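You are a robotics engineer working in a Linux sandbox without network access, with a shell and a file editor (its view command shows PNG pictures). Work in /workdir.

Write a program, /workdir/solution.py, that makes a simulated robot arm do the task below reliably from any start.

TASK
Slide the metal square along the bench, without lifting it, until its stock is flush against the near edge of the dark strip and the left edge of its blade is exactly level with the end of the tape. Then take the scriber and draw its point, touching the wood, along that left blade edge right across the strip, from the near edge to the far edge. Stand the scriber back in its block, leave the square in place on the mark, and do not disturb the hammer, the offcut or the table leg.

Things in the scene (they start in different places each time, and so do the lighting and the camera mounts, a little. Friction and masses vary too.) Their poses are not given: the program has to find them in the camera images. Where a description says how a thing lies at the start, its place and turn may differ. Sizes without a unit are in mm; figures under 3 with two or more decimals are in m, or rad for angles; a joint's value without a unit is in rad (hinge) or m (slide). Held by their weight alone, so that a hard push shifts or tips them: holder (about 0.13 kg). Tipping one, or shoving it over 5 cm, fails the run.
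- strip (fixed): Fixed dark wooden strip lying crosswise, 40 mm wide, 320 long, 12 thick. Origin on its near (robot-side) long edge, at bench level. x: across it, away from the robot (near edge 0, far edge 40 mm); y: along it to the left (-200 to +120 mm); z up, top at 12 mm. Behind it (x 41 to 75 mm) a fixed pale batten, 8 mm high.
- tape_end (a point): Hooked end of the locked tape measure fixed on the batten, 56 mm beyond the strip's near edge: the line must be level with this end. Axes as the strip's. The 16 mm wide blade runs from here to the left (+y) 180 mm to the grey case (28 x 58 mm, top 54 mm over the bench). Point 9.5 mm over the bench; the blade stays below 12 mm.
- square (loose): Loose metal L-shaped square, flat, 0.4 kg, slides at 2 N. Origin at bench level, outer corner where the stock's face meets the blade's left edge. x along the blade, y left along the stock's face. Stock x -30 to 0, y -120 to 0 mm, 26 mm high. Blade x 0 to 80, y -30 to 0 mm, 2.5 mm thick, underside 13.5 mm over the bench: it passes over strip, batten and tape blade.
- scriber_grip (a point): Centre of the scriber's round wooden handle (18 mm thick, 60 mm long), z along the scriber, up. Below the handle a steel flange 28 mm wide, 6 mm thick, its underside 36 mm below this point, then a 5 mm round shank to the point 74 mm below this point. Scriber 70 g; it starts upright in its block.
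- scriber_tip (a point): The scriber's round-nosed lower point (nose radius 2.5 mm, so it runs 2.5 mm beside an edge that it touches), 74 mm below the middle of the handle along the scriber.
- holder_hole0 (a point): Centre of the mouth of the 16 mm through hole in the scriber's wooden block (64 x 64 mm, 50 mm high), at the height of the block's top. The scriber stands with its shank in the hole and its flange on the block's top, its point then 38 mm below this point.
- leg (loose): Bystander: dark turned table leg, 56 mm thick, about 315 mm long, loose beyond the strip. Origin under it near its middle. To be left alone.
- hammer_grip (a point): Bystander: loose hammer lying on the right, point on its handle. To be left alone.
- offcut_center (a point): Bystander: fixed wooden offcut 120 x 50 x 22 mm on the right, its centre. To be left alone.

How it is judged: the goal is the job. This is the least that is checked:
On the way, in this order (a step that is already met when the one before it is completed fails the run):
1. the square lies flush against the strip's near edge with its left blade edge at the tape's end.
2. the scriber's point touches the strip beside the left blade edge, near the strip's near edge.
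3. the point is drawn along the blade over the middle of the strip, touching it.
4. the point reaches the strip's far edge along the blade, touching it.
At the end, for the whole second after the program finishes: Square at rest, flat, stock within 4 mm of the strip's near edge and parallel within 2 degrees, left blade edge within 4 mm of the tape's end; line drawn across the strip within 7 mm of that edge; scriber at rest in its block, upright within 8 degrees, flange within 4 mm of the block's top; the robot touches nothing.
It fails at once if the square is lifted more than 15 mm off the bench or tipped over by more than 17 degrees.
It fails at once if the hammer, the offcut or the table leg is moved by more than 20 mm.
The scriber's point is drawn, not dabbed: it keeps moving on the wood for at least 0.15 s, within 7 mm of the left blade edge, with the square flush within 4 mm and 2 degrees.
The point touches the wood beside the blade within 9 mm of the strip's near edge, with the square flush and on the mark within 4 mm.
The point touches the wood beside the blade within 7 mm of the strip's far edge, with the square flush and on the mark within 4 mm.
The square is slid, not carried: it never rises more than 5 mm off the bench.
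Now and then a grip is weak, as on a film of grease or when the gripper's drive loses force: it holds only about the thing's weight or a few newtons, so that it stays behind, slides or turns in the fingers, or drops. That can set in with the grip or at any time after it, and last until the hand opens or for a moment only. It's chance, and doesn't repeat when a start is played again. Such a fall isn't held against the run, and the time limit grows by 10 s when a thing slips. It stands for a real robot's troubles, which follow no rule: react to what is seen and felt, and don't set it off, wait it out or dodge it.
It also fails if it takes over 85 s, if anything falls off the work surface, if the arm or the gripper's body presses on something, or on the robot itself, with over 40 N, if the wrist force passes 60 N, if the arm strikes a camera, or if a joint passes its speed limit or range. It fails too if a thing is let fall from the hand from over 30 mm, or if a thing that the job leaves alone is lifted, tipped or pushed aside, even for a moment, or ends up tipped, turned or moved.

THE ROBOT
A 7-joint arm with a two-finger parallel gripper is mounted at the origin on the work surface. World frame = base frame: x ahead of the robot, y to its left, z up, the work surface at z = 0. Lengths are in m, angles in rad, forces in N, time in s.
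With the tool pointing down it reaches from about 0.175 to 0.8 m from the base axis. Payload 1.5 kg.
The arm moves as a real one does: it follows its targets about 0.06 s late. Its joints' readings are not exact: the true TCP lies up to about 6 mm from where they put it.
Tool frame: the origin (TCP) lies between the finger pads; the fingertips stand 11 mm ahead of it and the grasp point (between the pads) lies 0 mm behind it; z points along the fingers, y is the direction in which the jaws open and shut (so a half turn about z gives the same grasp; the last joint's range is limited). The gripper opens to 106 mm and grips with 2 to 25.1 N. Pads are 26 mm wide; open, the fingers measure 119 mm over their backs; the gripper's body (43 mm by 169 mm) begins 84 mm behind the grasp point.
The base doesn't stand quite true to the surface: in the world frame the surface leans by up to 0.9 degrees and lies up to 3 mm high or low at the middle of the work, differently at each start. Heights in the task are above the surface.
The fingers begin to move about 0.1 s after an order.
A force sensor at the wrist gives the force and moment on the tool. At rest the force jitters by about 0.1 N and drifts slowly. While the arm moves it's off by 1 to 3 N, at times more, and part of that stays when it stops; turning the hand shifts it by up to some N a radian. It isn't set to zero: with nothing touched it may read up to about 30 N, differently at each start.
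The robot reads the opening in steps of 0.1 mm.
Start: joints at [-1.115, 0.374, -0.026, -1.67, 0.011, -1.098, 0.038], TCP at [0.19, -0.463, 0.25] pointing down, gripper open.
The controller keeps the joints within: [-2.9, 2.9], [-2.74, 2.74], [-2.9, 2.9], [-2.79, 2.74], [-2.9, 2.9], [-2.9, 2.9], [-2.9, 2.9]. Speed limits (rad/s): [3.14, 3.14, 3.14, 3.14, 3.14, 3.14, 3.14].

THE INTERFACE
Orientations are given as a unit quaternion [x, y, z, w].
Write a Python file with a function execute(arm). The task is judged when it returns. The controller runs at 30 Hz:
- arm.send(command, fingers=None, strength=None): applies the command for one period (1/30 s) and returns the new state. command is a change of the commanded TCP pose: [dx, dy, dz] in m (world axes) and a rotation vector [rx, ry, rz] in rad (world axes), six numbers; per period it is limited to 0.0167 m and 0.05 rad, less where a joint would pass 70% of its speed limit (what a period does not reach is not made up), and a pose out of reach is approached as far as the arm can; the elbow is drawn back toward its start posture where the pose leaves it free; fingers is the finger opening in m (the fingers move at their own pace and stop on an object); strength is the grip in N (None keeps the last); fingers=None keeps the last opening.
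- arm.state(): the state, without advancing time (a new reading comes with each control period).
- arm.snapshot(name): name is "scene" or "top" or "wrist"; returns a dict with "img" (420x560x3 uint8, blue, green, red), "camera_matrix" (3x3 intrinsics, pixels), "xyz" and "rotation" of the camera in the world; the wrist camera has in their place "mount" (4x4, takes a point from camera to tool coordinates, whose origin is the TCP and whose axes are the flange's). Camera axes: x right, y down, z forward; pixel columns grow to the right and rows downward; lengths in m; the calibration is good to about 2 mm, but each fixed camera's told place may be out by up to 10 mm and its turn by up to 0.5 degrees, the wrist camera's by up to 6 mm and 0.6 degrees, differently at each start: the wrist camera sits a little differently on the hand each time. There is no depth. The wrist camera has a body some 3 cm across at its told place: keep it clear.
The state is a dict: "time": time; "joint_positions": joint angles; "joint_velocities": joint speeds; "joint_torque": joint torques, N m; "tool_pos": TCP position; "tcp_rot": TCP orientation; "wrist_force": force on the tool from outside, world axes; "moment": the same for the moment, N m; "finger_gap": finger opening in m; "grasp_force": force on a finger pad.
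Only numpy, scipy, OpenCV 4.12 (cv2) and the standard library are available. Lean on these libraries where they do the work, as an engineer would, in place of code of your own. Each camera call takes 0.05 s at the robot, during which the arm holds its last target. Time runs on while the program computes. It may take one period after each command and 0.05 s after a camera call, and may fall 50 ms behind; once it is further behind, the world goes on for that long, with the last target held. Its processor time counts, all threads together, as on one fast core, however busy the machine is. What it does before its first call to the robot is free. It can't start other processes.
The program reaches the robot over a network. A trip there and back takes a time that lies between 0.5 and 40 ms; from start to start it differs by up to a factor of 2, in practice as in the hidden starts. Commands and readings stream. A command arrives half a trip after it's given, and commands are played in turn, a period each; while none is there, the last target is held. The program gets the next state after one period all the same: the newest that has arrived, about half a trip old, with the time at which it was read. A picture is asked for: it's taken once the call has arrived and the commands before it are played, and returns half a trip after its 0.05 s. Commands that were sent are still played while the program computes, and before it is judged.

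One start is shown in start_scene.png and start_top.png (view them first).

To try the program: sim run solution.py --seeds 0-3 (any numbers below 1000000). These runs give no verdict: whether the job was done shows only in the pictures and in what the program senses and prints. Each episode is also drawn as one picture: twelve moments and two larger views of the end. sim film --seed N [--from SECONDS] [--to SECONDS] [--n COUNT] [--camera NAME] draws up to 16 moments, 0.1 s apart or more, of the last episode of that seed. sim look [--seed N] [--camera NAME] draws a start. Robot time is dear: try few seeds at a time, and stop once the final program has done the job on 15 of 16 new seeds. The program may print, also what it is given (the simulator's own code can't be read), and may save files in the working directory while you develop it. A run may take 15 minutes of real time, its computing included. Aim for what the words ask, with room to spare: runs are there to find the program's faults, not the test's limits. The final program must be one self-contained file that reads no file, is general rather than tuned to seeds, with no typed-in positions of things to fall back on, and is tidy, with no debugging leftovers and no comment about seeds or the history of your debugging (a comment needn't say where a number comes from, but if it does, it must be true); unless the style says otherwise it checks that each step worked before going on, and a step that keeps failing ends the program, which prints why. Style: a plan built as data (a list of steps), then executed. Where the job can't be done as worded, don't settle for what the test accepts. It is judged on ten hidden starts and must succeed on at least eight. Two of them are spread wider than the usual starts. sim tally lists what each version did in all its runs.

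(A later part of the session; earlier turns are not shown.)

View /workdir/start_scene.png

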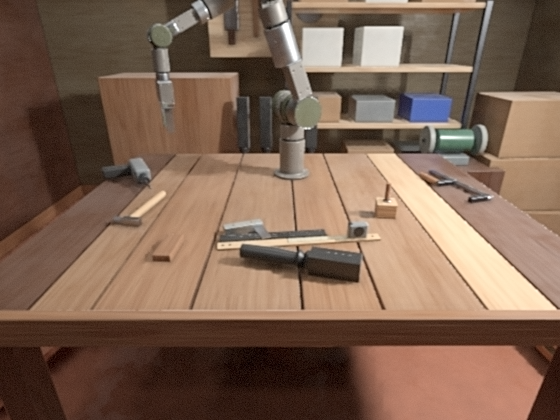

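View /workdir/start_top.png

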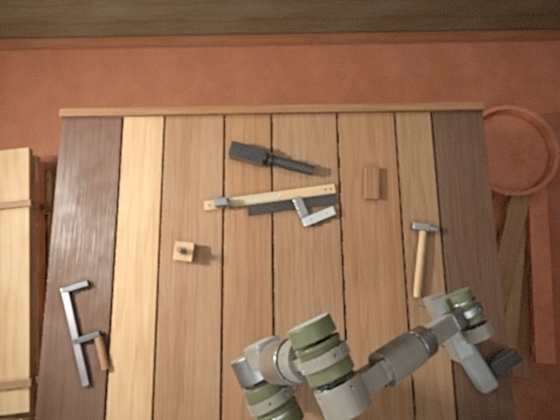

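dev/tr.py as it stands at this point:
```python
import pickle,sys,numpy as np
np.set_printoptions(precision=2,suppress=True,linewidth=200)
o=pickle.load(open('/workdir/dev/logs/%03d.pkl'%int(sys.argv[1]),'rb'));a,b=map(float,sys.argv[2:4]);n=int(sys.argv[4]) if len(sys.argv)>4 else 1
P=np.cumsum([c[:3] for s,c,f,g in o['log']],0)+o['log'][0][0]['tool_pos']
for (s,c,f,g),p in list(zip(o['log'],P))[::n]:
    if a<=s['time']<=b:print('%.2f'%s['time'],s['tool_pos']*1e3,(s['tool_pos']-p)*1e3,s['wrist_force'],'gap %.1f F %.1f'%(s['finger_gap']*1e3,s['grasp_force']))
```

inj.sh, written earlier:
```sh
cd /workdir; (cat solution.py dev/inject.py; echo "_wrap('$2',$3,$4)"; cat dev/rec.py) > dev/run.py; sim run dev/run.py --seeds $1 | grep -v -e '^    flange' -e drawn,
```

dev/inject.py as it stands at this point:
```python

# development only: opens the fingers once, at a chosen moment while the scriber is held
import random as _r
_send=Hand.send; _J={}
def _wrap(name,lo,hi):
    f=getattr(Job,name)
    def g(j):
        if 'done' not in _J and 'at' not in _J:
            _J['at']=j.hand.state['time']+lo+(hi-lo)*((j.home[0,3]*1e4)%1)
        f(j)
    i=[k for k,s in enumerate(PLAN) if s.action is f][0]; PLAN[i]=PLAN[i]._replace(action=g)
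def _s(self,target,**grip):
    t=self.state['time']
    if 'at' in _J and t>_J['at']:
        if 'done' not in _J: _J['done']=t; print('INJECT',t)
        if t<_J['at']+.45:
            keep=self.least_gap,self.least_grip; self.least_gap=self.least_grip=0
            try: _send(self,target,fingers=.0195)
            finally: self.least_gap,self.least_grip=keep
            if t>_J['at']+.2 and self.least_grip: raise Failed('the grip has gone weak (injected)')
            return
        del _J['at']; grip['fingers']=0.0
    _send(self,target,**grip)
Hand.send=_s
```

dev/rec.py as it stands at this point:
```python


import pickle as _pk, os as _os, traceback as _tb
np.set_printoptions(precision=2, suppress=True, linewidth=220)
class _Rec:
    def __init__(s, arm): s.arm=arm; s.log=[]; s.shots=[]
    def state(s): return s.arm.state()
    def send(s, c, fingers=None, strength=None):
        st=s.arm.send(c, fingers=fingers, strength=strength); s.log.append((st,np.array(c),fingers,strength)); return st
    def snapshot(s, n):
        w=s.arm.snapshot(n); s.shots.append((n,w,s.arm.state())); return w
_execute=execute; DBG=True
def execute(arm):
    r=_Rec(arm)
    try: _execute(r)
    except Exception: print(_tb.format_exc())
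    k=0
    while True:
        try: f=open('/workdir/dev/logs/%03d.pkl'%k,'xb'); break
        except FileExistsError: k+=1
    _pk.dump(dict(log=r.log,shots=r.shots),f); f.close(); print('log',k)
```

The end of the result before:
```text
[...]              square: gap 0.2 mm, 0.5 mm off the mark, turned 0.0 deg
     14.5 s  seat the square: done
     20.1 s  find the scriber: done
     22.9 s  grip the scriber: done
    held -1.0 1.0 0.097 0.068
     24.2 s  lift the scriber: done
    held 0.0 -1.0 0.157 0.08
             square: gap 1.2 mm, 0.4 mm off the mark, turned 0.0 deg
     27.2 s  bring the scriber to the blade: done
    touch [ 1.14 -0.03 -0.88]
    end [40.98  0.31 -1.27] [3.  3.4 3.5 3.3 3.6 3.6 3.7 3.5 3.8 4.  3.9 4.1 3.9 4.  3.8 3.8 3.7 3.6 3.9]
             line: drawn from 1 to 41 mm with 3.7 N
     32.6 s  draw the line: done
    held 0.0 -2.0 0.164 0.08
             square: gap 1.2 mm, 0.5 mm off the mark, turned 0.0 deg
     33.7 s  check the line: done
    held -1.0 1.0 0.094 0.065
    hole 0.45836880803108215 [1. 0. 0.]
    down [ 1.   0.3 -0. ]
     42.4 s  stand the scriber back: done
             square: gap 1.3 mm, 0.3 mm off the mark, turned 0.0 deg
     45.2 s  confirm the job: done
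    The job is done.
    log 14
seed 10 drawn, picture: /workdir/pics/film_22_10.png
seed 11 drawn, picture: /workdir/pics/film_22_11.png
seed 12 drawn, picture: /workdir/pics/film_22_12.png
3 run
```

```bash
cd /workdir; bash dev/inj.sh 11-13 bring_scriber 0.3 1.8
```

View /workdir/pics/film_22_11.png

```text
seed 11: ran (70.59 s, 0.07 s of it while the program computed)
  peaks (forces smoothed over 0.04 s; joint_speed as a share of its limit): {'wrist_N': 10.29, 'joint_speed': 0.55}
  printed:
      0.0 s  survey the bench: done
      0.4 s  calibrate the wrist camera: done
      2.7 s  inspect the work: done
      6.3 s  feel the stock: done
      8.2 s  grip the stock: done
             square: gap 1.9 mm, -0.6 mm off the mark, turned 0.2 deg
     10.3 s  slide the square: done
             square: gap -0.2 mm, -0.7 mm off the mark, turned 0.1 deg
     12.5 s  seat the square: done
     18.0 s  find the scriber: done
     20.9 s  grip the scriber: done
    held 0.0 1.0 0.132 0.066
     22.1 s  lift the scriber: done
    INJECT 22.5583
     22.8 s  bring the scriber to the blade: FAILED, the grip has gone weak (injected)
     23.2 s  stand the scriber back: FAILED, the fingers have lost what they held
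    fallen 0.7747250199317932
     25.2 s  find the lost scriber: done
    fallen 0.7454859018325806
    bench -0.002150067838956775
     32.3 s  pick up the lost scriber: done
    hole 0.470366895198822 [1.5 0.5 0. ]
    down [ 2.02 -0.36  1.21]
     44.4 s  stand the scriber back: done
     44.4 s  confirm the job: FAILED, the line is still to be drawn
     47.0 s  grip the scriber: done
    held 0.0 1.0 0.133 0.072
     48.2 s  lift the scriber: done
    held 1.0 -2.0 0.136 0.068
             square: gap 1.0 mm, -0.7 mm off the mark, turned 0.0 deg
     51.3 s  bring the scriber to the blade: done
    touch [ 1.29  0.07 -0.85]
    end [38.55  0.21 -1.06] [2.3 2.2 2.3 3.1 3.6 3.7 3.5 3.4 3.4 3.4 3.4 3.4 3.5 3.4 3.2 3.2 3.3 3.2]
             line: drawn from 1 to 39 mm with 3.3 N
     56.6 s  draw the line: done
    held 1.0 -2.0 0.135 0.068
             square: gap 0.9 mm, -0.5 mm off the mark, turned 0.1 deg
     57.7 s  check the line: done
    held 1.0 1.0 0.154 0.067
    hole 0.5531200170516968 [ 3.5 -1.   0. ]
    down [ 4.   -0.49 -0.05]
     66.5 s  stand the scriber back: done
             square: gap 0.9 mm, -0.6 mm off the mark, turned 0.1 deg
     69.2 s  confirm the job: done
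    The job is done.
    log 17
seed 12: ran (74.18 s, 0.11 s of it while the program computed)
  peaks (forces smoothed over 0.04 s; joint_speed as a share of its limit): {'wrist_N': 8.76, 'joint_speed': 0.55}
  printed:
      0.0 s  survey the bench: done
      0.4 s  calibrate the wrist camera: done
      3.0 s  inspect the work: done
      6.3 s  feel the stock: done
      8.3 s  grip the stock: done
             square: gap 2.7 mm, -0.9 mm off the mark, turned 0.2 deg
             square: gap 1.3 mm, 1.0 mm off the mark, turned -0.1 deg
             square: gap 2.2 mm, 0.4 mm off the mark, turned 0.1 deg
     12.2 s  slide the square: done
             square: gap 0.2 mm, 0.5 mm off the mark, turned -0.0 deg
     14.5 s  seat the square: done
     20.0 s  find the scriber: done
     22.9 s  grip the scriber: done
    held 0.0 0.0 0.092 0.073
     24.1 s  lift the scriber: done
    INJECT 25.4917
     25.7 s  bring the scriber to the blade: FAILED, the grip has gone weak (injected)
     26.2 s  stand the scriber back: FAILED, the fingers have lost what they held
    fallen 0.9240216612815857
     28.2 s  find the lost scriber: done
    fallen 0.9609255790710449
    bench -0.0004408106291854119
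     34.9 s  pick up the lost scriber: done
    hole 0.48191598057746887 [2.5 2.  0. ]
    down [ 3.74 -0.33  0.22]
     48.0 s  stand the scriber back: done
     48.0 s  confirm the job: FAILED, the line is still to be drawn
     50.6 s  grip the scriber: done
    held -1.0 1.0 0.097 0.071
     51.8 s  lift the scriber: done
    held 1.0 -2.0 0.156 0.077
             square: gap 1.3 mm, 0.3 mm off the mark, turned -0.0 deg
     54.9 s  bring the scriber to the blade: done
    touch [ 1.2   0.12 -0.83]
    end [40.7   0.41 -1.14] [2.1 2.4 2.6 3.2 3.5 3.6 3.4 3.7 3.7 3.2 3.4 3.4 3.7 3.8 3.5 3.5 3.4 3.3 3.4]
             line: drawn from 1 to 41 mm with 3.5 N
     60.2 s  draw the line: done
    held 1.0 -1.0 0.159 0.075
             square: gap 1.2 mm, 0.6 mm off the mark, turned -0.0 deg
     61.3 s  check the line: done
    held -1.0 1.0 0.092 0.062
    hole 0.45376500487327576 [ 1.  -1.5  0. ]
    down [ 1.07 -1.13 -0.03]
     70.0 s  stand the scriber back: done
             square: gap 1.3 mm, 0.3 mm off the mark, turned 0.0 deg
     72.8 s  confirm the job: done
    The job is done.
    log 18
seed 13: ran (68.48 s, 0.09 s of it while the program computed)
  peaks (forces smoothed over 0.04 s; joint_speed as a share of its limit): {'wrist_N': 12.34, 'joint_speed': 0.58}
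  printed:
      0.0 s  survey the bench: done
      0.4 s  calibrate the wrist camera: done
      3.2 s  inspect the work: done
      6.6 s  feel the stock: done
      8.5 s  grip the stock: done
             square: gap 2.3 mm, -0.1 mm off the mark, turned 0.1 deg
     10.6 s  slide the square: done
             square: gap -0.2 mm, -0.2 mm off the mark, turned 0.2 deg
     13.0 s  seat the square: done
     17.7 s  find the scriber: done
     20.5 s  grip the scriber: done
    held 1.0 1.0 0.12 0.076
     21.7 s  lift the scriber: done
    INJECT 22.1667
     22.4 s  bring the scriber to the blade: FAILED, the grip has gone weak (injected)
     22.8 s  stand the scriber back: FAILED, the fingers have lost what they held
    fallen 0.8065770864486694
     24.8 s  find the lost scriber: done
    fallen 0.739036500453949
    bench 0.001245560875320094
     31.9 s  pick up the lost scriber: done
    hole 0.4261021018028259 [2.5 1.  0. ]
    down [ 2.99 -0.7   0.67]
     44.4 s  stand the scriber back: done
     44.4 s  confirm the job: FAILED, the line is still to be drawn
     46.9 s  grip the scriber: done
    held 0.0 1.0 0.123 0.073
     48.1 s  lift the scriber: done
    held 1.0 -1.0 0.148 0.081
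             square: gap 1.4 mm, -0.1 mm off the mark, turned 0.2 deg
     50.6 s  bring the scriber to the blade: done
    touch [ 1.46  0.28 -0.97]
    end [40.64  0.29 -1.85] [2.8 2.6 2.7 3.  3.3 3.3 3.3 2.9 3.  3.2 3.2 2.7 3.2 3.4 2.9 3.  3.  2.9 3.2]
             line: drawn from 1 to 41 mm with 3.0 N
     56.0 s  draw the line: done
    held 2.0 -1.0 0.143 0.078
             square: gap 1.3 mm, -0.1 mm off the mark, turned 0.2 deg
     57.1 s  check the line: done
    held 1.0 0.0 0.137 0.076
    hole 0.4147607684135437 [ 2.5 -0.5  0. ]
    down [ 3.2  -0.   -0.11]
     65.1 s  stand the scriber back: done
             square: gap 1.1 mm, -0.0 mm off the mark, turned 0.2 deg
     67.1 s  confirm the job: done
    The job is done.
    log 16
3 run
```

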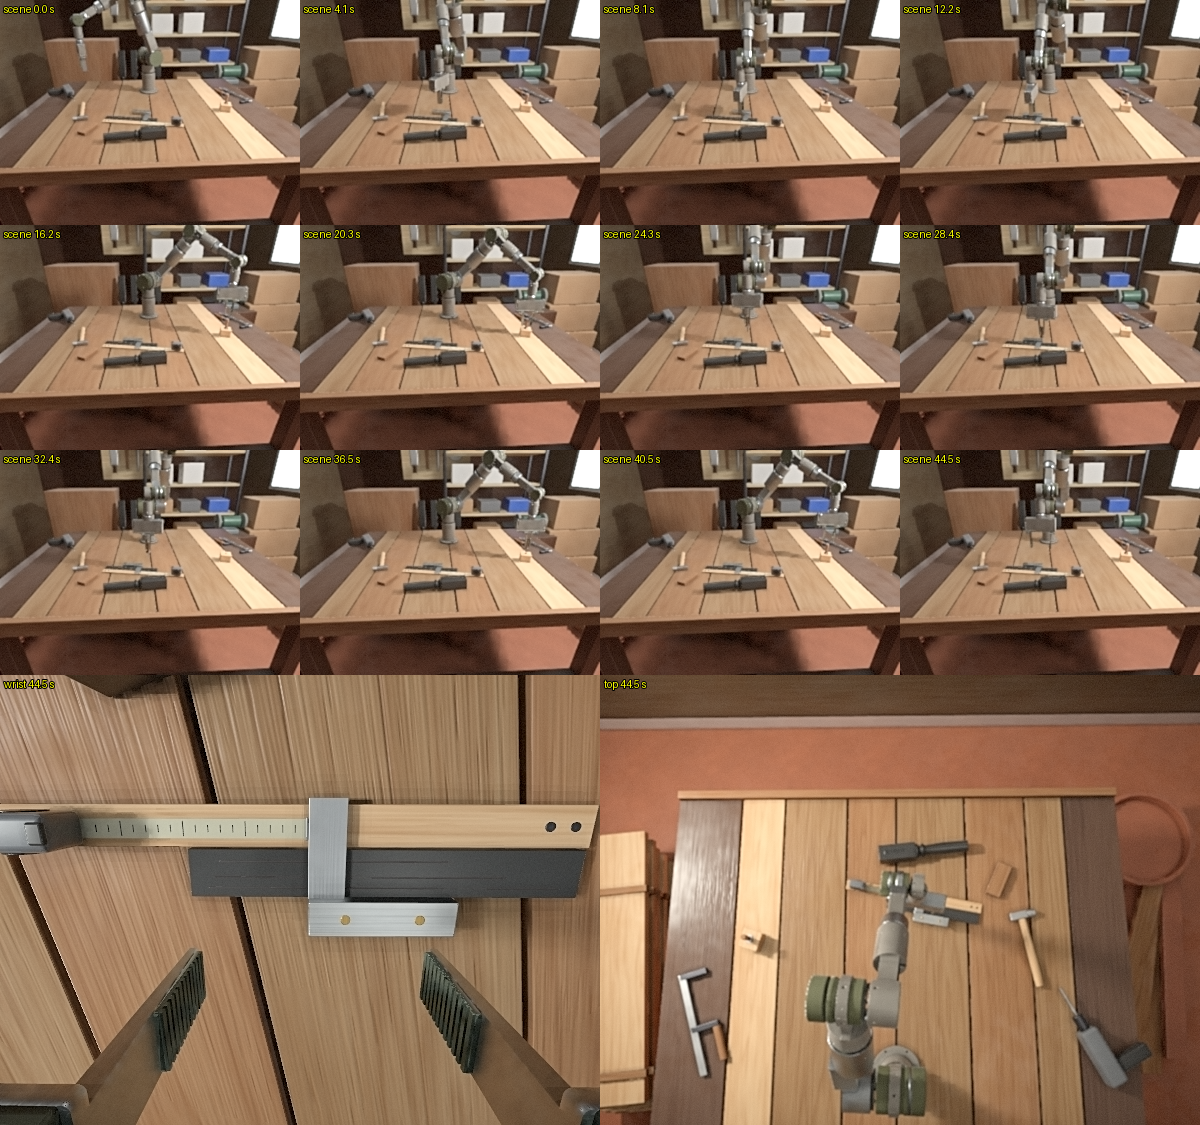

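```bash
cd /workdir; sed -i "s/_J\['at'\]+.45/_J['at']+1.3/" dev/inject.py; bash dev/inj.sh 14-16 draw 0.3 5.3 | grep -v -e 'held ' -e square: | awk '/^seed/{p=0;print} /INJECT/{p=1} p'
```

```text
seed 14: ran (74.72 s, 0.14 s of it while the program computed)
    INJECT 25.5333
     25.8 s  draw the line: FAILED, the grip has gone weak (injected)
     27.0 s  stand the scriber back: FAILED, the fingers have lost what they held
    fallen 0.537604570388794
    fallen 0.8020471334457397
     30.1 s  find the lost scriber: done
    fallen 0.9043549299240112
    bench -0.0005760361336150099
     36.8 s  pick up the lost scriber: done
    hole 0.439046710729599 [1.  1.5 0. ]
    down [ 2.23 -0.66  0.36]
     49.3 s  stand the scriber back: done
     49.3 s  confirm the job: FAILED, the line is still to be drawn
     51.8 s  grip the scriber: done
     53.0 s  lift the scriber: done
     55.9 s  bring the scriber to the blade: done
    touch [ 1.09 -0.11 -1.07]
    end [42.14  0.53 -2.74] [3.6 4.2 5.2 6.5 6.9 7.4 7.4 7.3 7.7 7.7 7.8 7.8 7.6 7.7 7.7 7.6 7.5 7.3 7.5 7.2 7.  1.9]
             line: drawn from 1 to 42 mm with 7.4 N
     61.5 s  draw the line: done
     62.6 s  check the line: done
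    hole 0.37350034713745117 [ 2. -2.  0.]
    down [ 3.62 -1.92 -0.07]
     71.1 s  stand the scriber back: done
     73.3 s  confirm the job: done
    The job is done.
    log 19
seed 15: ran (91.65 s, 0.16 s of it while the program computed)
    INJECT 44.25
     44.5 s  draw the line: FAILED, the grip has gone weak (injected)
     45.8 s  stand the scriber back: FAILED, the fingers have lost what they held
    fallen 0.8488344550132751
     47.8 s  find the lost scriber: done
    fallen 0.8692408800125122
    bench 0.0011321178288980632
     53.9 s  pick up the lost scriber: done
    hole 0.4119895100593567 [ 3.5 -1.5  0. ]
    down [ 2.23 -3.8  -1.94]
     66.9 s  stand the scriber back: done
     66.9 s  confirm the job: FAILED, the line is still to be drawn
     69.5 s  grip the scriber: done
     70.7 s  lift the scriber: done
     73.4 s  bring the scriber to the blade: done
    touch [ 1.32  0.57 -0.27]
    end [41.48  0.57 -0.77] [2.6 2.8 3.3 4.9 5.3 6.  6.1 5.3 4.9 4.4 4.3 4.3 3.9 3.8 3.5 3.8 3.7 3.7 3.6 2.3]
             line: drawn from 1 to 41 mm with 3.8 N
     78.7 s  draw the line: done
     79.8 s  check the line: done
    hole 0.3723801076412201 [ 3. -3.  0.]
    down [ 3.38 -2.48 -0.15]
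     88.0 s  stand the scriber back: done
     90.2 s  confirm the job: done
    The job is done.
    log 20
seed 16: stopped at 85.00 s: out of time (85.0 s, 0.1 s of it while the program computed)
    INJECT 25.6833
     25.9 s  draw the line: FAILED, the grip has gone weak (injected)
     27.2 s  stand the scriber back: FAILED, the fingers have lost what they held
    fallen 0.702004075050354
     29.3 s  find the lost scriber: done
    fallen 0.8056854009628296
    bench -0.0005394471048707442
     38.6 s  pick up the lost scriber: done
    hole 0.41237157583236694 [4.5 3.  0. ]
    down [ 5.38 -2.04 -2.22]
     52.2 s  stand the scriber back: done
     52.2 s  confirm the job: FAILED, the line is still to be drawn
     54.8 s  grip the scriber: done
     56.0 s  lift the scriber: done
     58.3 s  bring the scriber to the blade: done
     63.8 s  draw the line: FAILED, the point did not meet the strip where it should
    hole 0.341015100479126 [ 2. -2.  0.]
    down [ 2.52 -1.53 -0.06]
     72.7 s  stand the scriber back: done
     72.7 s  confirm the job: FAILED, the line is still to be drawn
     75.3 s  grip the scriber: done
     76.5 s  lift the scriber: done
     78.8 s  bring the scriber to the blade: done
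     84.3 s  draw the line: FAILED, the point did not meet the strip where it should
3 run
```

```bash
cd /workdir; sim film --seed 16 --from 56 --to 64 --n 12 --camera wrist; cd dev; python3 tr.py 19 54 61.5 4 | cut -c1-90; python3 - <<'E'
import pickle,numpy as np
np.set_printoptions(precision=2,suppress=True,linewidth=200)
o=pickle.load(open('logs/019.pkl','rb'))
for s,c,f,g in o['log'][::45]: print(round(s['time'],1),s['joint_positions'],s['wrist_force'])
E
```

```text
picture: /workdir/pics/part_0_16.png
54.11 [450.46 260.21 138.5 ] [ 1.76 16.44  4.85] [ 3.28  2.8  -1.84] gap 17.5 F 25.0
54.24 [449.49 224.02 139.  ] [-0.52 15.71  5.04] [ 3.07  2.82 -1.8 ] gap 17.5 F 25.0
54.38 [453.64 189.24 139.33] [-2.59 14.44  5.13] [ 2.87  2.29 -1.72] gap 17.5 F 25.0
54.51 [462.23 156.88 139.51] [-4.16 12.69  5.15] [ 2.93  2.34 -1.98] gap 17.5 F 25.0
54.64 [473.08 127.5  139.71] [-5.96 10.15  5.25] [ 2.73  2.57 -2.33] gap 17.5 F 25.0
54.77 [486.55 102.79 139.76] [-5.8   7.69  5.23] [ 3.01  2.82 -2.87] gap 17.5 F 25.0
54.91 [499.43  82.38 139.7 ] [-4.8   4.16  5.16] [ 3.58  2.26 -2.55] gap 17.5 F 25.0
55.04 [509.79  68.48 138.84] [-2.83  1.01  4.29] [ 4.39  2.67 -1.67] gap 17.5 F 25.0
55.17 [515.43  61.01 137.69] [-0.29 -2.7   3.13] [ 3.24  2.32 -2.37] gap 17.5 F 25.0
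55.31 [516.61  60.85 136.23] [ 0.89 -2.85  8.82] [ 2.45  2.75 -1.94] gap 17.5 F 25.0
55.44 [517.13  60.56 123.6 ] [ 1.41 -3.14 10.88] [ 3.54  2.49 -2.36] gap 17.5 F 25.0
55.58 [515.84  60.9  107.22] [ 0.12 -2.8   6.67] [ 3.4   2.69 -2.24] gap 17.5 F 25.0
55.71 [515.22  60.27  99.68] [-0.49 -3.43  1.13] [ 3.4   2.6  -2.92] gap 17.5 F 25.0
55.84 [515.8   60.21 100.39] [ 0.08 -3.5   1.84] [ 3.63  2.66 -2.45] gap 17.5 F 25.0
56.04 [515.8   60.2  100.65] [-0.72 -2.6   2.89] [ 3.35  2.59 -2.32] gap 17.5 F 25.0
56.17 [517.75  58.81  99.67] [-1.77 -0.6   4.86] [ 3.9   3.19 -1.53] gap 17.5 F 25.0
56.31 [521.49  53.37  95.54] [-2.17 -1.36  4.8 ] [ 3.74  2.84 -1.73] gap 17.5 F 25.0
56.44 [525.96  48.46  90.93] [-1.83 -1.59  4.26] [ 3.89  2.43 -2.63] gap 17.5 F 25.0
56.58 [529.72  44.09  87.14] [-1.07 -2.58  3.42] [ 3.82  2.33 -2.48] gap 17.5 F 25.0
56.71 [531.7   41.87  85.21] [ 0.11 -3.88  2.28] [ 3.54  2.23 -2.22] gap 17.5 F 25.0
56.84 [531.96  42.25  85.31] [ 0.36 -3.5   2.38] [ 3.69  2.74 -2.11] gap 17.5 F 25.0
56.98 [531.96  41.99  85.31] [ 0.37 -3.77  2.38] [ 3.56  2.56 -2.14] gap 17.5 F 25.0
57.11 [532.02  42.16  85.31] [ 0.42 -3.59  2.98] [ 3.41  2.41 -2.02] gap 17.5 F 25.0
57.24 [532.28  42.55  84.76] [ 0.69 -3.2   3.23] [ 3.46  2.43 -2.11] gap 17.5 F 25.0
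57.38 [532.46  42.36  83.95] [ 0.87 -3.4   3.22] [ 3.6   2.72 -2.3 ] gap 17.5 F 25.0
57.51 [532.62  42.41  83.16] [ 1.03 -3.34  3.23] [ 3.73  2.85 -2.14] gap 17.5 F 25.0
57.64 [532.77  42.4   82.4 ] [ 1.17 -3.36  3.27] [ 3.9   2.53 -1.98] gap 17.5 F 25.0
57.77 [532.25  42.33  81.36] [ 0.65 -3.43  3.03] [ 3.61  2.41 -1.87] gap 17.5 F 25.0
57.91 [532.1  42.3  80.5] [ 0.51 -3.46  2.97] [ 3.4   2.52 -1.89] gap 17.5 F 25.0
58.04 [532.01  42.28  79.66] [ 0.41 -3.48  2.93] [ 4.    2.38 -1.87] gap 17.5 F 25.0
58.17 [531.99  42.26  78.9 ] [ 0.4  -3.49  2.98] [ 3.61  2.62 -1.07] gap 17.5 F 25.0
58.31 [532.15  42.25  78.7 ] [ 0.54 -3.5   3.02] [3.09 2.93 1.5 ] gap 17.4 F 25.0
58.44 [532.14  42.26  78.7 ] [ 0.53 -3.5   2.94] [2.94 2.65 1.42] gap 17.4 F 25.0
58.58 [532.17  42.25  78.67] [ 0.56 -3.5   2.89] [3.19 2.9  1.97] gap 17.4 F 25.0
58.71 [532.18  42.25  78.63] [ 0.35 -3.54  2.8 ] [2.98 2.88 2.61] gap 17.4 F 25.0
58.84 [532.26  42.25  78.55] [-0.26 -3.65  2.61] [2.94 2.8  4.43] gap 17.4 F 25.0
58.98 [532.52  42.27  78.52] [-1.1  -3.8   2.47] [2.46 3.08 4.39] gap 17.4 F 25.0
59.11 [533.12  42.34  78.49] [-1.97 -3.95  2.38] [1.86 2.91 5.04] gap 17.4 F 25.0
59.24 [534.08  42.4   78.49] [-2.81 -4.16  2.28] [1.45 2.69 5.44] gap 17.4 F 25.0
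59.38 [535.6   42.62  78.49] [-3.35 -4.26  2.27] [1.36 2.55 5.44] gap 17.4 F 25.0
59.51 [537.61  42.99  78.48] [-3.65 -4.24  2.25] [0.77 2.66 5.65] gap 17.4 F 25.0
59.64 [539.87  43.32  78.47] [-3.9  -4.29  2.16] [0.75 2.42 5.65] gap 17.4 F 25.0
59.77 [542.37  43.7   78.47] [-4.06 -4.32  2.13] [0.56 2.33 5.75] gap 17.4 F 25.0
59.91 [545.01  44.09  78.47] [-4.2  -4.36  2.07] [0.8  2.96 5.41] gap 17.4 F 25.0
60.04 [547.76  44.5   78.47] [-4.29 -4.38  2.07] [0.09 2.5  5.4 ] gap 17.4 F 25.0
60.17 [550.57  44.91  78.46] [-4.35 -4.41  2.05] [0.48 2.13 5.33] gap 17.4 F 25.0
60.31 [553.38  45.33  78.46] [-4.38 -4.42  2.  ] [0.24 2.7  5.38] gap 17.4 F 25.0
60.44 [556.23  45.75  78.47] [-4.33 -4.43  1.98] [0.45 2.33 5.21] gap 17.4 F 25.0
60.58 [559.02  46.17  78.47] [-4.23 -4.42  1.92] [0.07 2.45 5.55] gap 17.4 F 25.0
60.71 [561.74  46.58  78.49] [-4.06 -4.4   1.95] [0.7  2.38 5.16] gap 17.4 F 25.0
60.84 [564.3   46.96  78.49] [-3.86 -4.38  1.91] [0.76 2.22 5.11] gap 17.4 F 25.0
60.98 [566.67  47.32  78.5 ] [-3.63 -4.34  1.86] [0.59 2.21 5.22] gap 17.4 F 25.0
61.11 [568.86  47.66  78.51] [-3.3  -4.29  1.89] [1.04 2.06 4.68] gap 17.4 F 25.0
61.24 [570.73  47.94  78.51] [-2.98 -4.25  1.87] [1.48 2.25 4.6 ] gap 17.4 F 25.0
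61.38 [573.01  49.32  76.81] [-1.63 -3.02  1.27] [ 3.88  2.74 -1.82] gap 17.5 F 25.0
0.1 [-1.11  0.37 -0.03 -1.68  0.01 -1.1   0.04] [ 3.45  2.38 -1.67]
1.7 [-0.71  0.19  0.11 -1.99 -0.03 -0.96  0.05] [ 2.71  2.39 -1.4 ]
3.3 [-0.09  0.39  0.29 -1.81 -0.14 -0.95  0.1 ] [ 3.67  2.87 -1.42]
4.8 [-0.29  0.55  0.37 -1.95 -0.3  -0.7  -1.34] [ 3.18  3.48 -1.29]
6.3 [-0.2   0.64  0.22 -1.93 -0.23 -0.59 -1.7 ] [ 3.38  3.23 -1.21]
7.9 [-0.12  0.66  0.11 -1.89 -0.12 -0.6  -1.8 ] [ 3.57  2.99 -1.46]
9.5 [-0.05  0.71  0.03 -1.85 -0.04 -0.58 -1.8 ] [2.01 1.79 1.98]
11.1 [-0.    0.73 -0.   -1.81  0.   -0.6  -1.72] [ 3.7   2.93 -1.23]
12.6 [ 0.    0.74 -0.01 -1.79  0.01 -0.6  -1.73] [ 3.05  3.12 -0.64]
14.2 [ 0.08  0.54 -0.04 -1.72  0.02 -0.88 -1.6 ] [ 3.05  1.94 -2.04]
15.7 [ 0.8   0.9  -0.13 -1.    0.11 -1.25  0.52] [ 3.56  3.19 -1.67]
17.3 [ 0.74  0.89 -0.02 -1.1   0.01 -1.15  0.57] [ 3.59  2.94 -1.26]
18.8 [ 0.71  0.88  0.05 -1.12 -0.04 -1.14  0.61] [ 3.79  2.78 -1.41]
20.4 [ 0.69  0.92  0.08 -1.17 -0.08 -1.05  0.63] [ 3.51  2.81 -1.17]
22.0 [ 0.68  0.88  0.1  -1.16 -0.09 -1.11  0.64] [ 3.39  3.   -2.8 ]
23.5 [ 0.51  0.5  -0.03 -1.82  0.02 -0.81  0.33] [ 2.65  2.85 -2.43]
25.0 [ 0.18  0.6  -0.03 -1.78  0.02 -0.76 -0.01] [ 3.93  2.55 -1.43]
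26.5 [ 0.14  0.57 -0.02 -1.72  0.01 -0.85 -0.03] [ 4.01  2.4  -1.67]
28.0 [ 0.36  0.5  -0.04 -1.84  0.03 -0.81  0.16] [ 3.6   2.17 -2.66]
29.6 [ 0.41  0.48  0.02 -1.51 -0.01 -1.15  0.29] [ 3.58  2.51 -0.89]
31.2 [ 0.37  0.83 -0.09 -1.22  0.07 -1.1   1.09] [3.5  2.51 0.08]
32.7 [ 0.03  1.    0.17 -1.07  0.2  -1.19  1.17] [ 2.95  3.8  -1.62]
34.2 [ 0.    1.04  0.23 -1.1   0.14 -1.13  1.18] [ 3.19  2.89 -1.34]
35.7 [-0.01  1.03  0.26 -1.11  0.11 -1.13  1.2 ] [ 3.16  3.06 -2.43]
37.2 [ 0.02  0.85  0.3  -1.1   0.09 -1.3   1.23] [ 3.56  1.79 -2.32]
38.7 [ 0.64  0.65  0.32 -1.35 -0.2  -1.17  0.99] [ 3.89  3.07 -1.89]
40.2 [ 1.35  1.15 -0.32 -1.16 -0.73 -1.43  2.18] [ 2.83  2.03 -1.92]
41.8 [ 1.27  1.37 -0.35 -0.94 -0.79 -1.57  2.28] [ 3.89  2.55 -1.95]
43.3 [ 1.22  1.43 -0.36 -0.86 -0.8  -1.55  2.25] [ 3.77  2.22 -1.95]
44.8 [ 1.21  1.47 -0.35 -0.84 -0.8  -1.55  2.27] [ 3.67  2.44 -1.75]
46.3 [ 1.21  1.49 -0.35 -0.82 -0.8  -1.56  2.27] [ 4.22  1.58 -1.83]
47.8 [ 1.26  1.16 -0.29 -1.08 -0.73 -1.32  2.  ] [ 3.28  2.21 -0.81]
49.4 [ 0.59  0.82  0.27 -1.18 -0.21 -1.17  0.72] [ 3.44  2.65 -1.36]
50.9 [ 0.64  0.9   0.19 -1.21 -0.17 -1.05  0.7 ] [ 3.78  2.68 -1.92]
52.6 [ 0.65  0.88  0.16 -1.18 -0.14 -1.08  0.67] [ 3.41  2.61 -2.32]
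54.1 [ 0.56  0.54  0.03 -1.75 -0.02 -0.85  0.45] [ 3.35  2.29 -1.49]
55.6 [ 0.17  0.59 -0.01 -1.78  0.01 -0.78  0.  ] [ 3.4   2.69 -2.24]
57.1 [ 0.13  0.64 -0.01 -1.75  0.01 -0.75 -0.03] [ 3.51  2.24 -1.91]
58.6 [ 0.13  0.65 -0.01 -1.75  0.01 -0.73 -0.04] [2.77 2.88 2.1 ]
60.1 [ 0.13  0.68 -0.   -1.69  0.   -0.77 -0.03] [0.58 2.33 5.33]
61.6 [ 0.12  0.71  0.01 -1.62 -0.01 -0.81 -0.02] [ 4.35  2.33 -1.81]
63.2 [ 0.18  0.55 -0.02 -1.75  0.02 -0.84  0.  ] [ 3.85  2.42 -2.37]
64.7 [ 0.69  0.69  0.05 -1.48 -0.03 -0.97  0.59] [ 3.32  2.99 -1.45]
66.3 [ 0.67  0.86  0.12 -1.15 -0.1  -1.13  0.64] [ 3.54  2.49 -2.08]
67.8 [ 0.67  0.89  0.12 -1.17 -0.11 -1.08  0.65] [ 4.22  2.61 -1.96]
69.3 [ 0.67  0.92  0.12 -1.18 -0.11 -1.05  0.65] [ 3.16  2.49 -0.11]
70.8 [ 0.66  0.84  0.13 -1.13 -0.11 -1.18  0.65] [ 3.8   2.01 -1.1 ]
72.3 [ 0.32  0.58  0.02 -1.64 -0.02 -0.92  0.2 ] [ 3.03  2.47 -0.35]
```

View /workdir/pics/part_0_16.png

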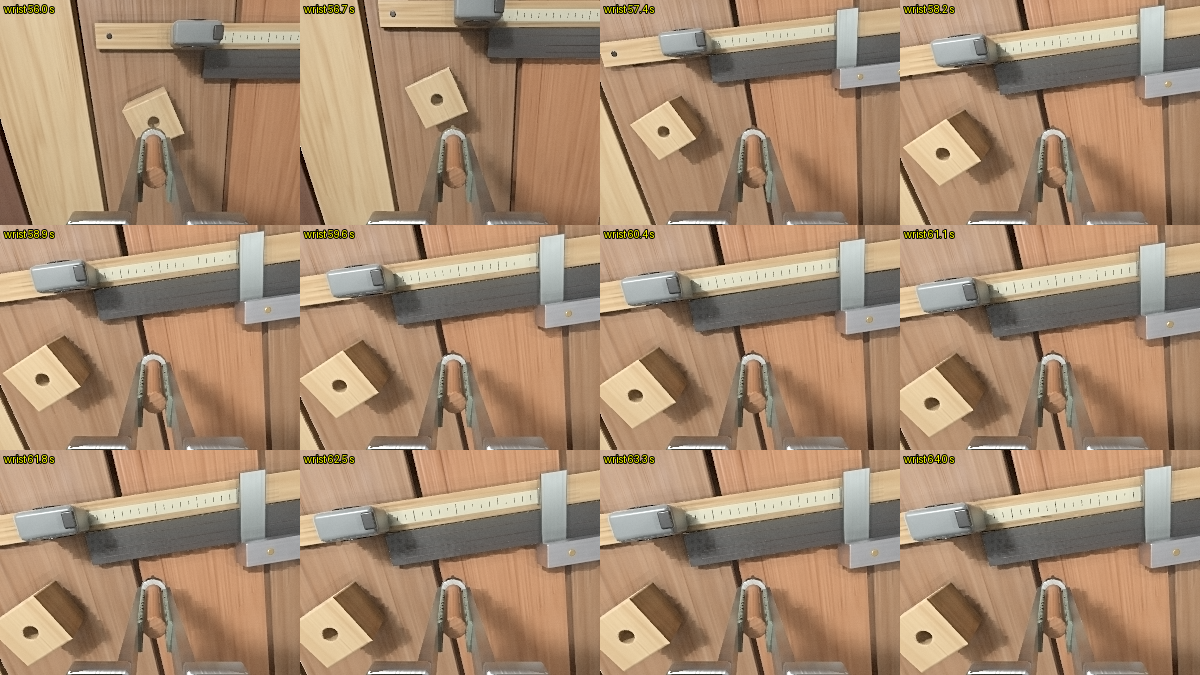

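```bash
cd /workdir; python3 - <<'E'
s=open('dev/rec.py').read()
s=s.replace("s.log.append((st,np.array(c),fingers,strength)); return st","s.log.append((st,np.array(c),fingers,strength))\n        if st['time']>_STOP: raise RuntimeError('dev stop')\n        return st").replace("class _Rec","_STOP=float('inf')\nclass _Rec")
open('dev/rec.py','w').write(s)
E
(cat solution.py dev/inject.py; echo "_wrap('draw',.3,5.3)"; cat dev/rec.py; echo "_STOP=60") > dev/run.py; sim run dev/run.py --seeds 16 | tail -22;  python3 - <<'E'
import pickle,numpy as np,glob
np.set_printoptions(precision=2,suppress=True,linewidth=200)
o=pickle.load(open(sorted(glob.glob('/workdir/dev/logs/*'))[-1],'rb'))
P=np.cumsum([c[:3] for s,c,f,g in o['log']],0)+o['log'][0][0]['tool_pos']
for (s,c,f,g),p in list(zip(o['log'],P))[750::20]: print(round(s['time'],1),s['joint_positions'],s['tool_pos'],((s['tool_pos']-p)*1e3).round())
E
```

```text
        f(j)
        ~^^^
      File "/workdir/dev/run.py", line 804, in draw
        hand.move(flat(z=6 * MM) @ hand.goal, speed=0.05)
        ~~~~~~~~~^^^^^^^^^^^^^^^^^^^^^^^^^^^^^^^^^^^^^^^^
      File "/workdir/dev/run.py", line 432, in move
        self.send(step, **grip)
        ~~~~~~~~~^^^^^^^^^^^^^^
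      File "/workdir/dev/run.py", line 1035, in _s
        _send(self,target,**grip)
        ~~~~~^^^^^^^^^^^^^^^^^^^^
      File "/workdir/dev/run.py", line 399, in send
        self.state = self.arm.send(change, **grip)
                     ~~~~~~~~~~~~~^^^^^^^^^^^^^^^^
      File "/workdir/dev/run.py", line 1048, in send
        if st['time']>_STOP: raise RuntimeError('dev stop')
                             ^^^^^^^^^^^^^^^^^^^^^^^^^^^^^^
    RuntimeError: dev stop
    
    log 21
seed 16 drawn, picture: /workdir/pics/film_29_16.png
1 run
26.1 [ 0.21  0.5  -0.08 -1.9   0.06 -0.74  0.15] [0.47 0.05 0.12] [-1. -1. -8.]
26.8 [ 0.43  0.44 -0.08 -1.94  0.05 -0.76  0.38] [0.43 0.14 0.14] [ 11. -29.   1.]
27.4 [ 0.59  0.44 -0.07 -1.94  0.04 -0.76  0.56] [0.4  0.21 0.14] [-1. -2.  0.]
28.1 [ 0.6   0.42 -0.07 -1.92  0.04 -0.79  0.56] [0.4  0.21 0.15] [-0.  1. -2.]
28.8 [ 0.55  0.28 -0.09 -1.8   0.03 -1.06  0.51] [0.41 0.19 0.25] [-1. -0.  1.]
29.5 [ 0.48  0.34 -0.08 -1.72  0.03 -1.08  0.45] [0.45 0.17 0.25] [ 0. -2. -1.]
30.3 [ 0.44  0.49 -0.11 -1.64  0.06 -1.02  0.69] [0.5  0.16 0.2 ] [-19.   5.  14.]
30.9 [ 0.34  0.79 -0.16 -1.4   0.13 -0.97  1.19] [0.61 0.13 0.11] [-3. -0. -3.]
31.7 [ 0.11  0.85  0.03 -1.32  0.19 -1.07  1.04] [0.62 0.12 0.08] [-4.  2.  9.]
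32.4 [-0.01  0.93  0.15 -1.25  0.2  -1.14  0.97] [0.63 0.11 0.05] [-1.  1.  5.]
33.0 [-0.02  0.95  0.17 -1.26  0.18 -1.11  0.97] [0.63 0.11 0.03] [-1. -1.  2.]
33.7 [-0.03  0.96  0.19 -1.27  0.16 -1.09  0.98] [0.63 0.11 0.02] [-1. -1.  1.]
34.4 [-0.04  0.97  0.21 -1.28  0.15 -1.08  0.99] [0.63 0.11 0.01] [-1. -0.  2.]
35.0 [-0.05  0.97  0.22 -1.28  0.14 -1.08  0.99] [0.63 0.11 0.01] [-1. -1. -0.]
35.7 [-0.05  0.9   0.23 -1.27  0.14 -1.15  1.02] [0.63 0.11 0.06] [ -1.  -1. -11.]
36.4 [-0.06  0.8   0.24 -1.22  0.14 -1.3   1.06] [0.63 0.11 0.15] [-1. -0. -3.]
37.0 [ 0.03  0.67  0.24 -1.42  0.11 -1.19  0.97] [0.57 0.15 0.16] [ 16. -13.  -2.]
37.7 [ 0.39  0.4   0.23 -1.79  0.   -0.99  0.89] [0.42 0.27 0.19] [ 16. -12.  -0.]
38.4 [ 0.65  0.32  0.21 -1.88 -0.09 -0.94  0.94] [0.34 0.32 0.2 ] [-1. -1.  2.]
39.0 [ 1.14  0.44 -0.07 -1.94 -0.56 -0.91  1.78] [0.34 0.32 0.19] [-1.  0.  3.]
39.7 [ 1.47  0.91 -0.27 -1.73 -0.72 -1.33  2.5 ] [0.34 0.33 0.17] [-2.  2. -2.]
40.4 [ 1.48  1.09 -0.3  -1.62 -0.69 -1.45  2.63] [0.34 0.32 0.14] [-2. -0.  6.]
41.1 [ 1.44  1.12 -0.32 -1.6  -0.72 -1.41  2.62] [0.37 0.32 0.13] [-12.   2.   2.]
41.8 [ 1.35  1.15 -0.35 -1.56 -0.77 -1.35  2.58] [0.43 0.31 0.13] [-1. -0.  0.]
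42.4 [ 1.35  1.17 -0.35 -1.56 -0.77 -1.34  2.59] [0.43 0.31 0.12] [-1. -0.  1.]
43.1 [ 1.35  1.19 -0.35 -1.55 -0.76 -1.34  2.6 ] [0.43 0.31 0.11] [-1. -0.  1.]
43.8 [ 1.35  1.22 -0.35 -1.54 -0.76 -1.32  2.61] [0.43 0.31 0.09] [-1. -0.  2.]
44.4 [ 1.35  1.23 -0.35 -1.54 -0.76 -1.32  2.62] [0.43 0.31 0.08] [-1. -0.  1.]
45.1 [ 1.35  1.24 -0.35 -1.53 -0.75 -1.32  2.62] [0.43 0.31 0.08] [-1. -1.  1.]
45.8 [ 1.37  1.24 -0.34 -1.49 -0.73 -1.37  2.6 ] [0.41 0.32 0.08] [  8. -13.  -4.]
46.4 [ 1.41  1.15 -0.34 -1.46 -0.71 -1.47  2.53] [0.39 0.35 0.14] [-1. -0. -5.]
47.1 [ 1.38  0.93 -0.3  -1.66 -0.74 -1.19  2.35] [0.4  0.34 0.15] [-4.  3.  1.]
47.8 [ 0.89  0.52 -0.03 -1.87 -0.47 -0.78  1.45] [0.42 0.31 0.15] [-3. -2.  3.]
48.4 [ 0.53  0.49  0.18 -1.8  -0.12 -0.87  0.83] [0.42 0.3  0.15] [-2. -3.  1.]
49.2 [ 0.57  0.53  0.14 -1.79 -0.09 -0.83  0.81] [0.42 0.31 0.13] [-2. -1. -2.]
49.9 [ 0.6   0.58  0.1  -1.8  -0.07 -0.76  0.79] [0.43 0.31 0.1 ] [-1. -0.  7.]
50.7 [ 0.62  0.62  0.07 -1.81 -0.06 -0.71  0.77] [0.43 0.31 0.08] [-1. -1.  0.]
51.4 [ 0.63  0.62  0.05 -1.8  -0.04 -0.72  0.76] [0.42 0.31 0.08] [-2. -1. -7.]
52.1 [ 0.64  0.59  0.04 -1.78 -0.02 -0.77  0.75] [0.42 0.3  0.1 ] [ -2.  -1. -10.]
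52.8 [ 0.67  0.52  0.02 -1.78 -0.01 -0.84  0.75] [0.41 0.31 0.14] [ 5.  2. -0.]
53.4 [ 0.53  0.43 -0.04 -1.94  0.02 -0.77  0.53] [0.41 0.19 0.14] [-9. 26.  1.]
54.1 [ 0.24  0.46 -0.06 -1.92  0.04 -0.76  0.22] [0.46 0.07 0.14] [ 1. -0. 10.]
54.9 [ 0.24  0.51 -0.06 -1.94  0.05 -0.69  0.21] [0.45 0.07 0.1 ] [-2.  2.  2.]
55.5 [ 0.19  0.55 -0.05 -1.93  0.05 -0.66  0.16] [0.47 0.04 0.09] [-1. -1. -0.]
56.2 [ 0.19  0.56 -0.06 -1.93  0.05 -0.66  0.16] [0.47 0.05 0.09] [-0. -0.  1.]
56.9 [ 0.19  0.57 -0.06 -1.93  0.05 -0.65  0.15] [0.47 0.05 0.08] [-1. -0.  1.]
57.5 [ 0.19  0.57 -0.06 -1.93  0.06 -0.64  0.15] [0.47 0.05 0.08] [-1. -0.  0.]
58.2 [ 0.19  0.58 -0.06 -1.92  0.06 -0.65  0.15] [0.47 0.05 0.08] [-3. -0.  0.]
58.9 [ 0.18  0.59 -0.05 -1.88  0.05 -0.67  0.15] [0.48 0.04 0.08] [-3. -0.  0.]
59.5 [ 0.17  0.61 -0.04 -1.84  0.04 -0.69  0.15] [0.5  0.04 0.08] [-3. -0.  0.]
```

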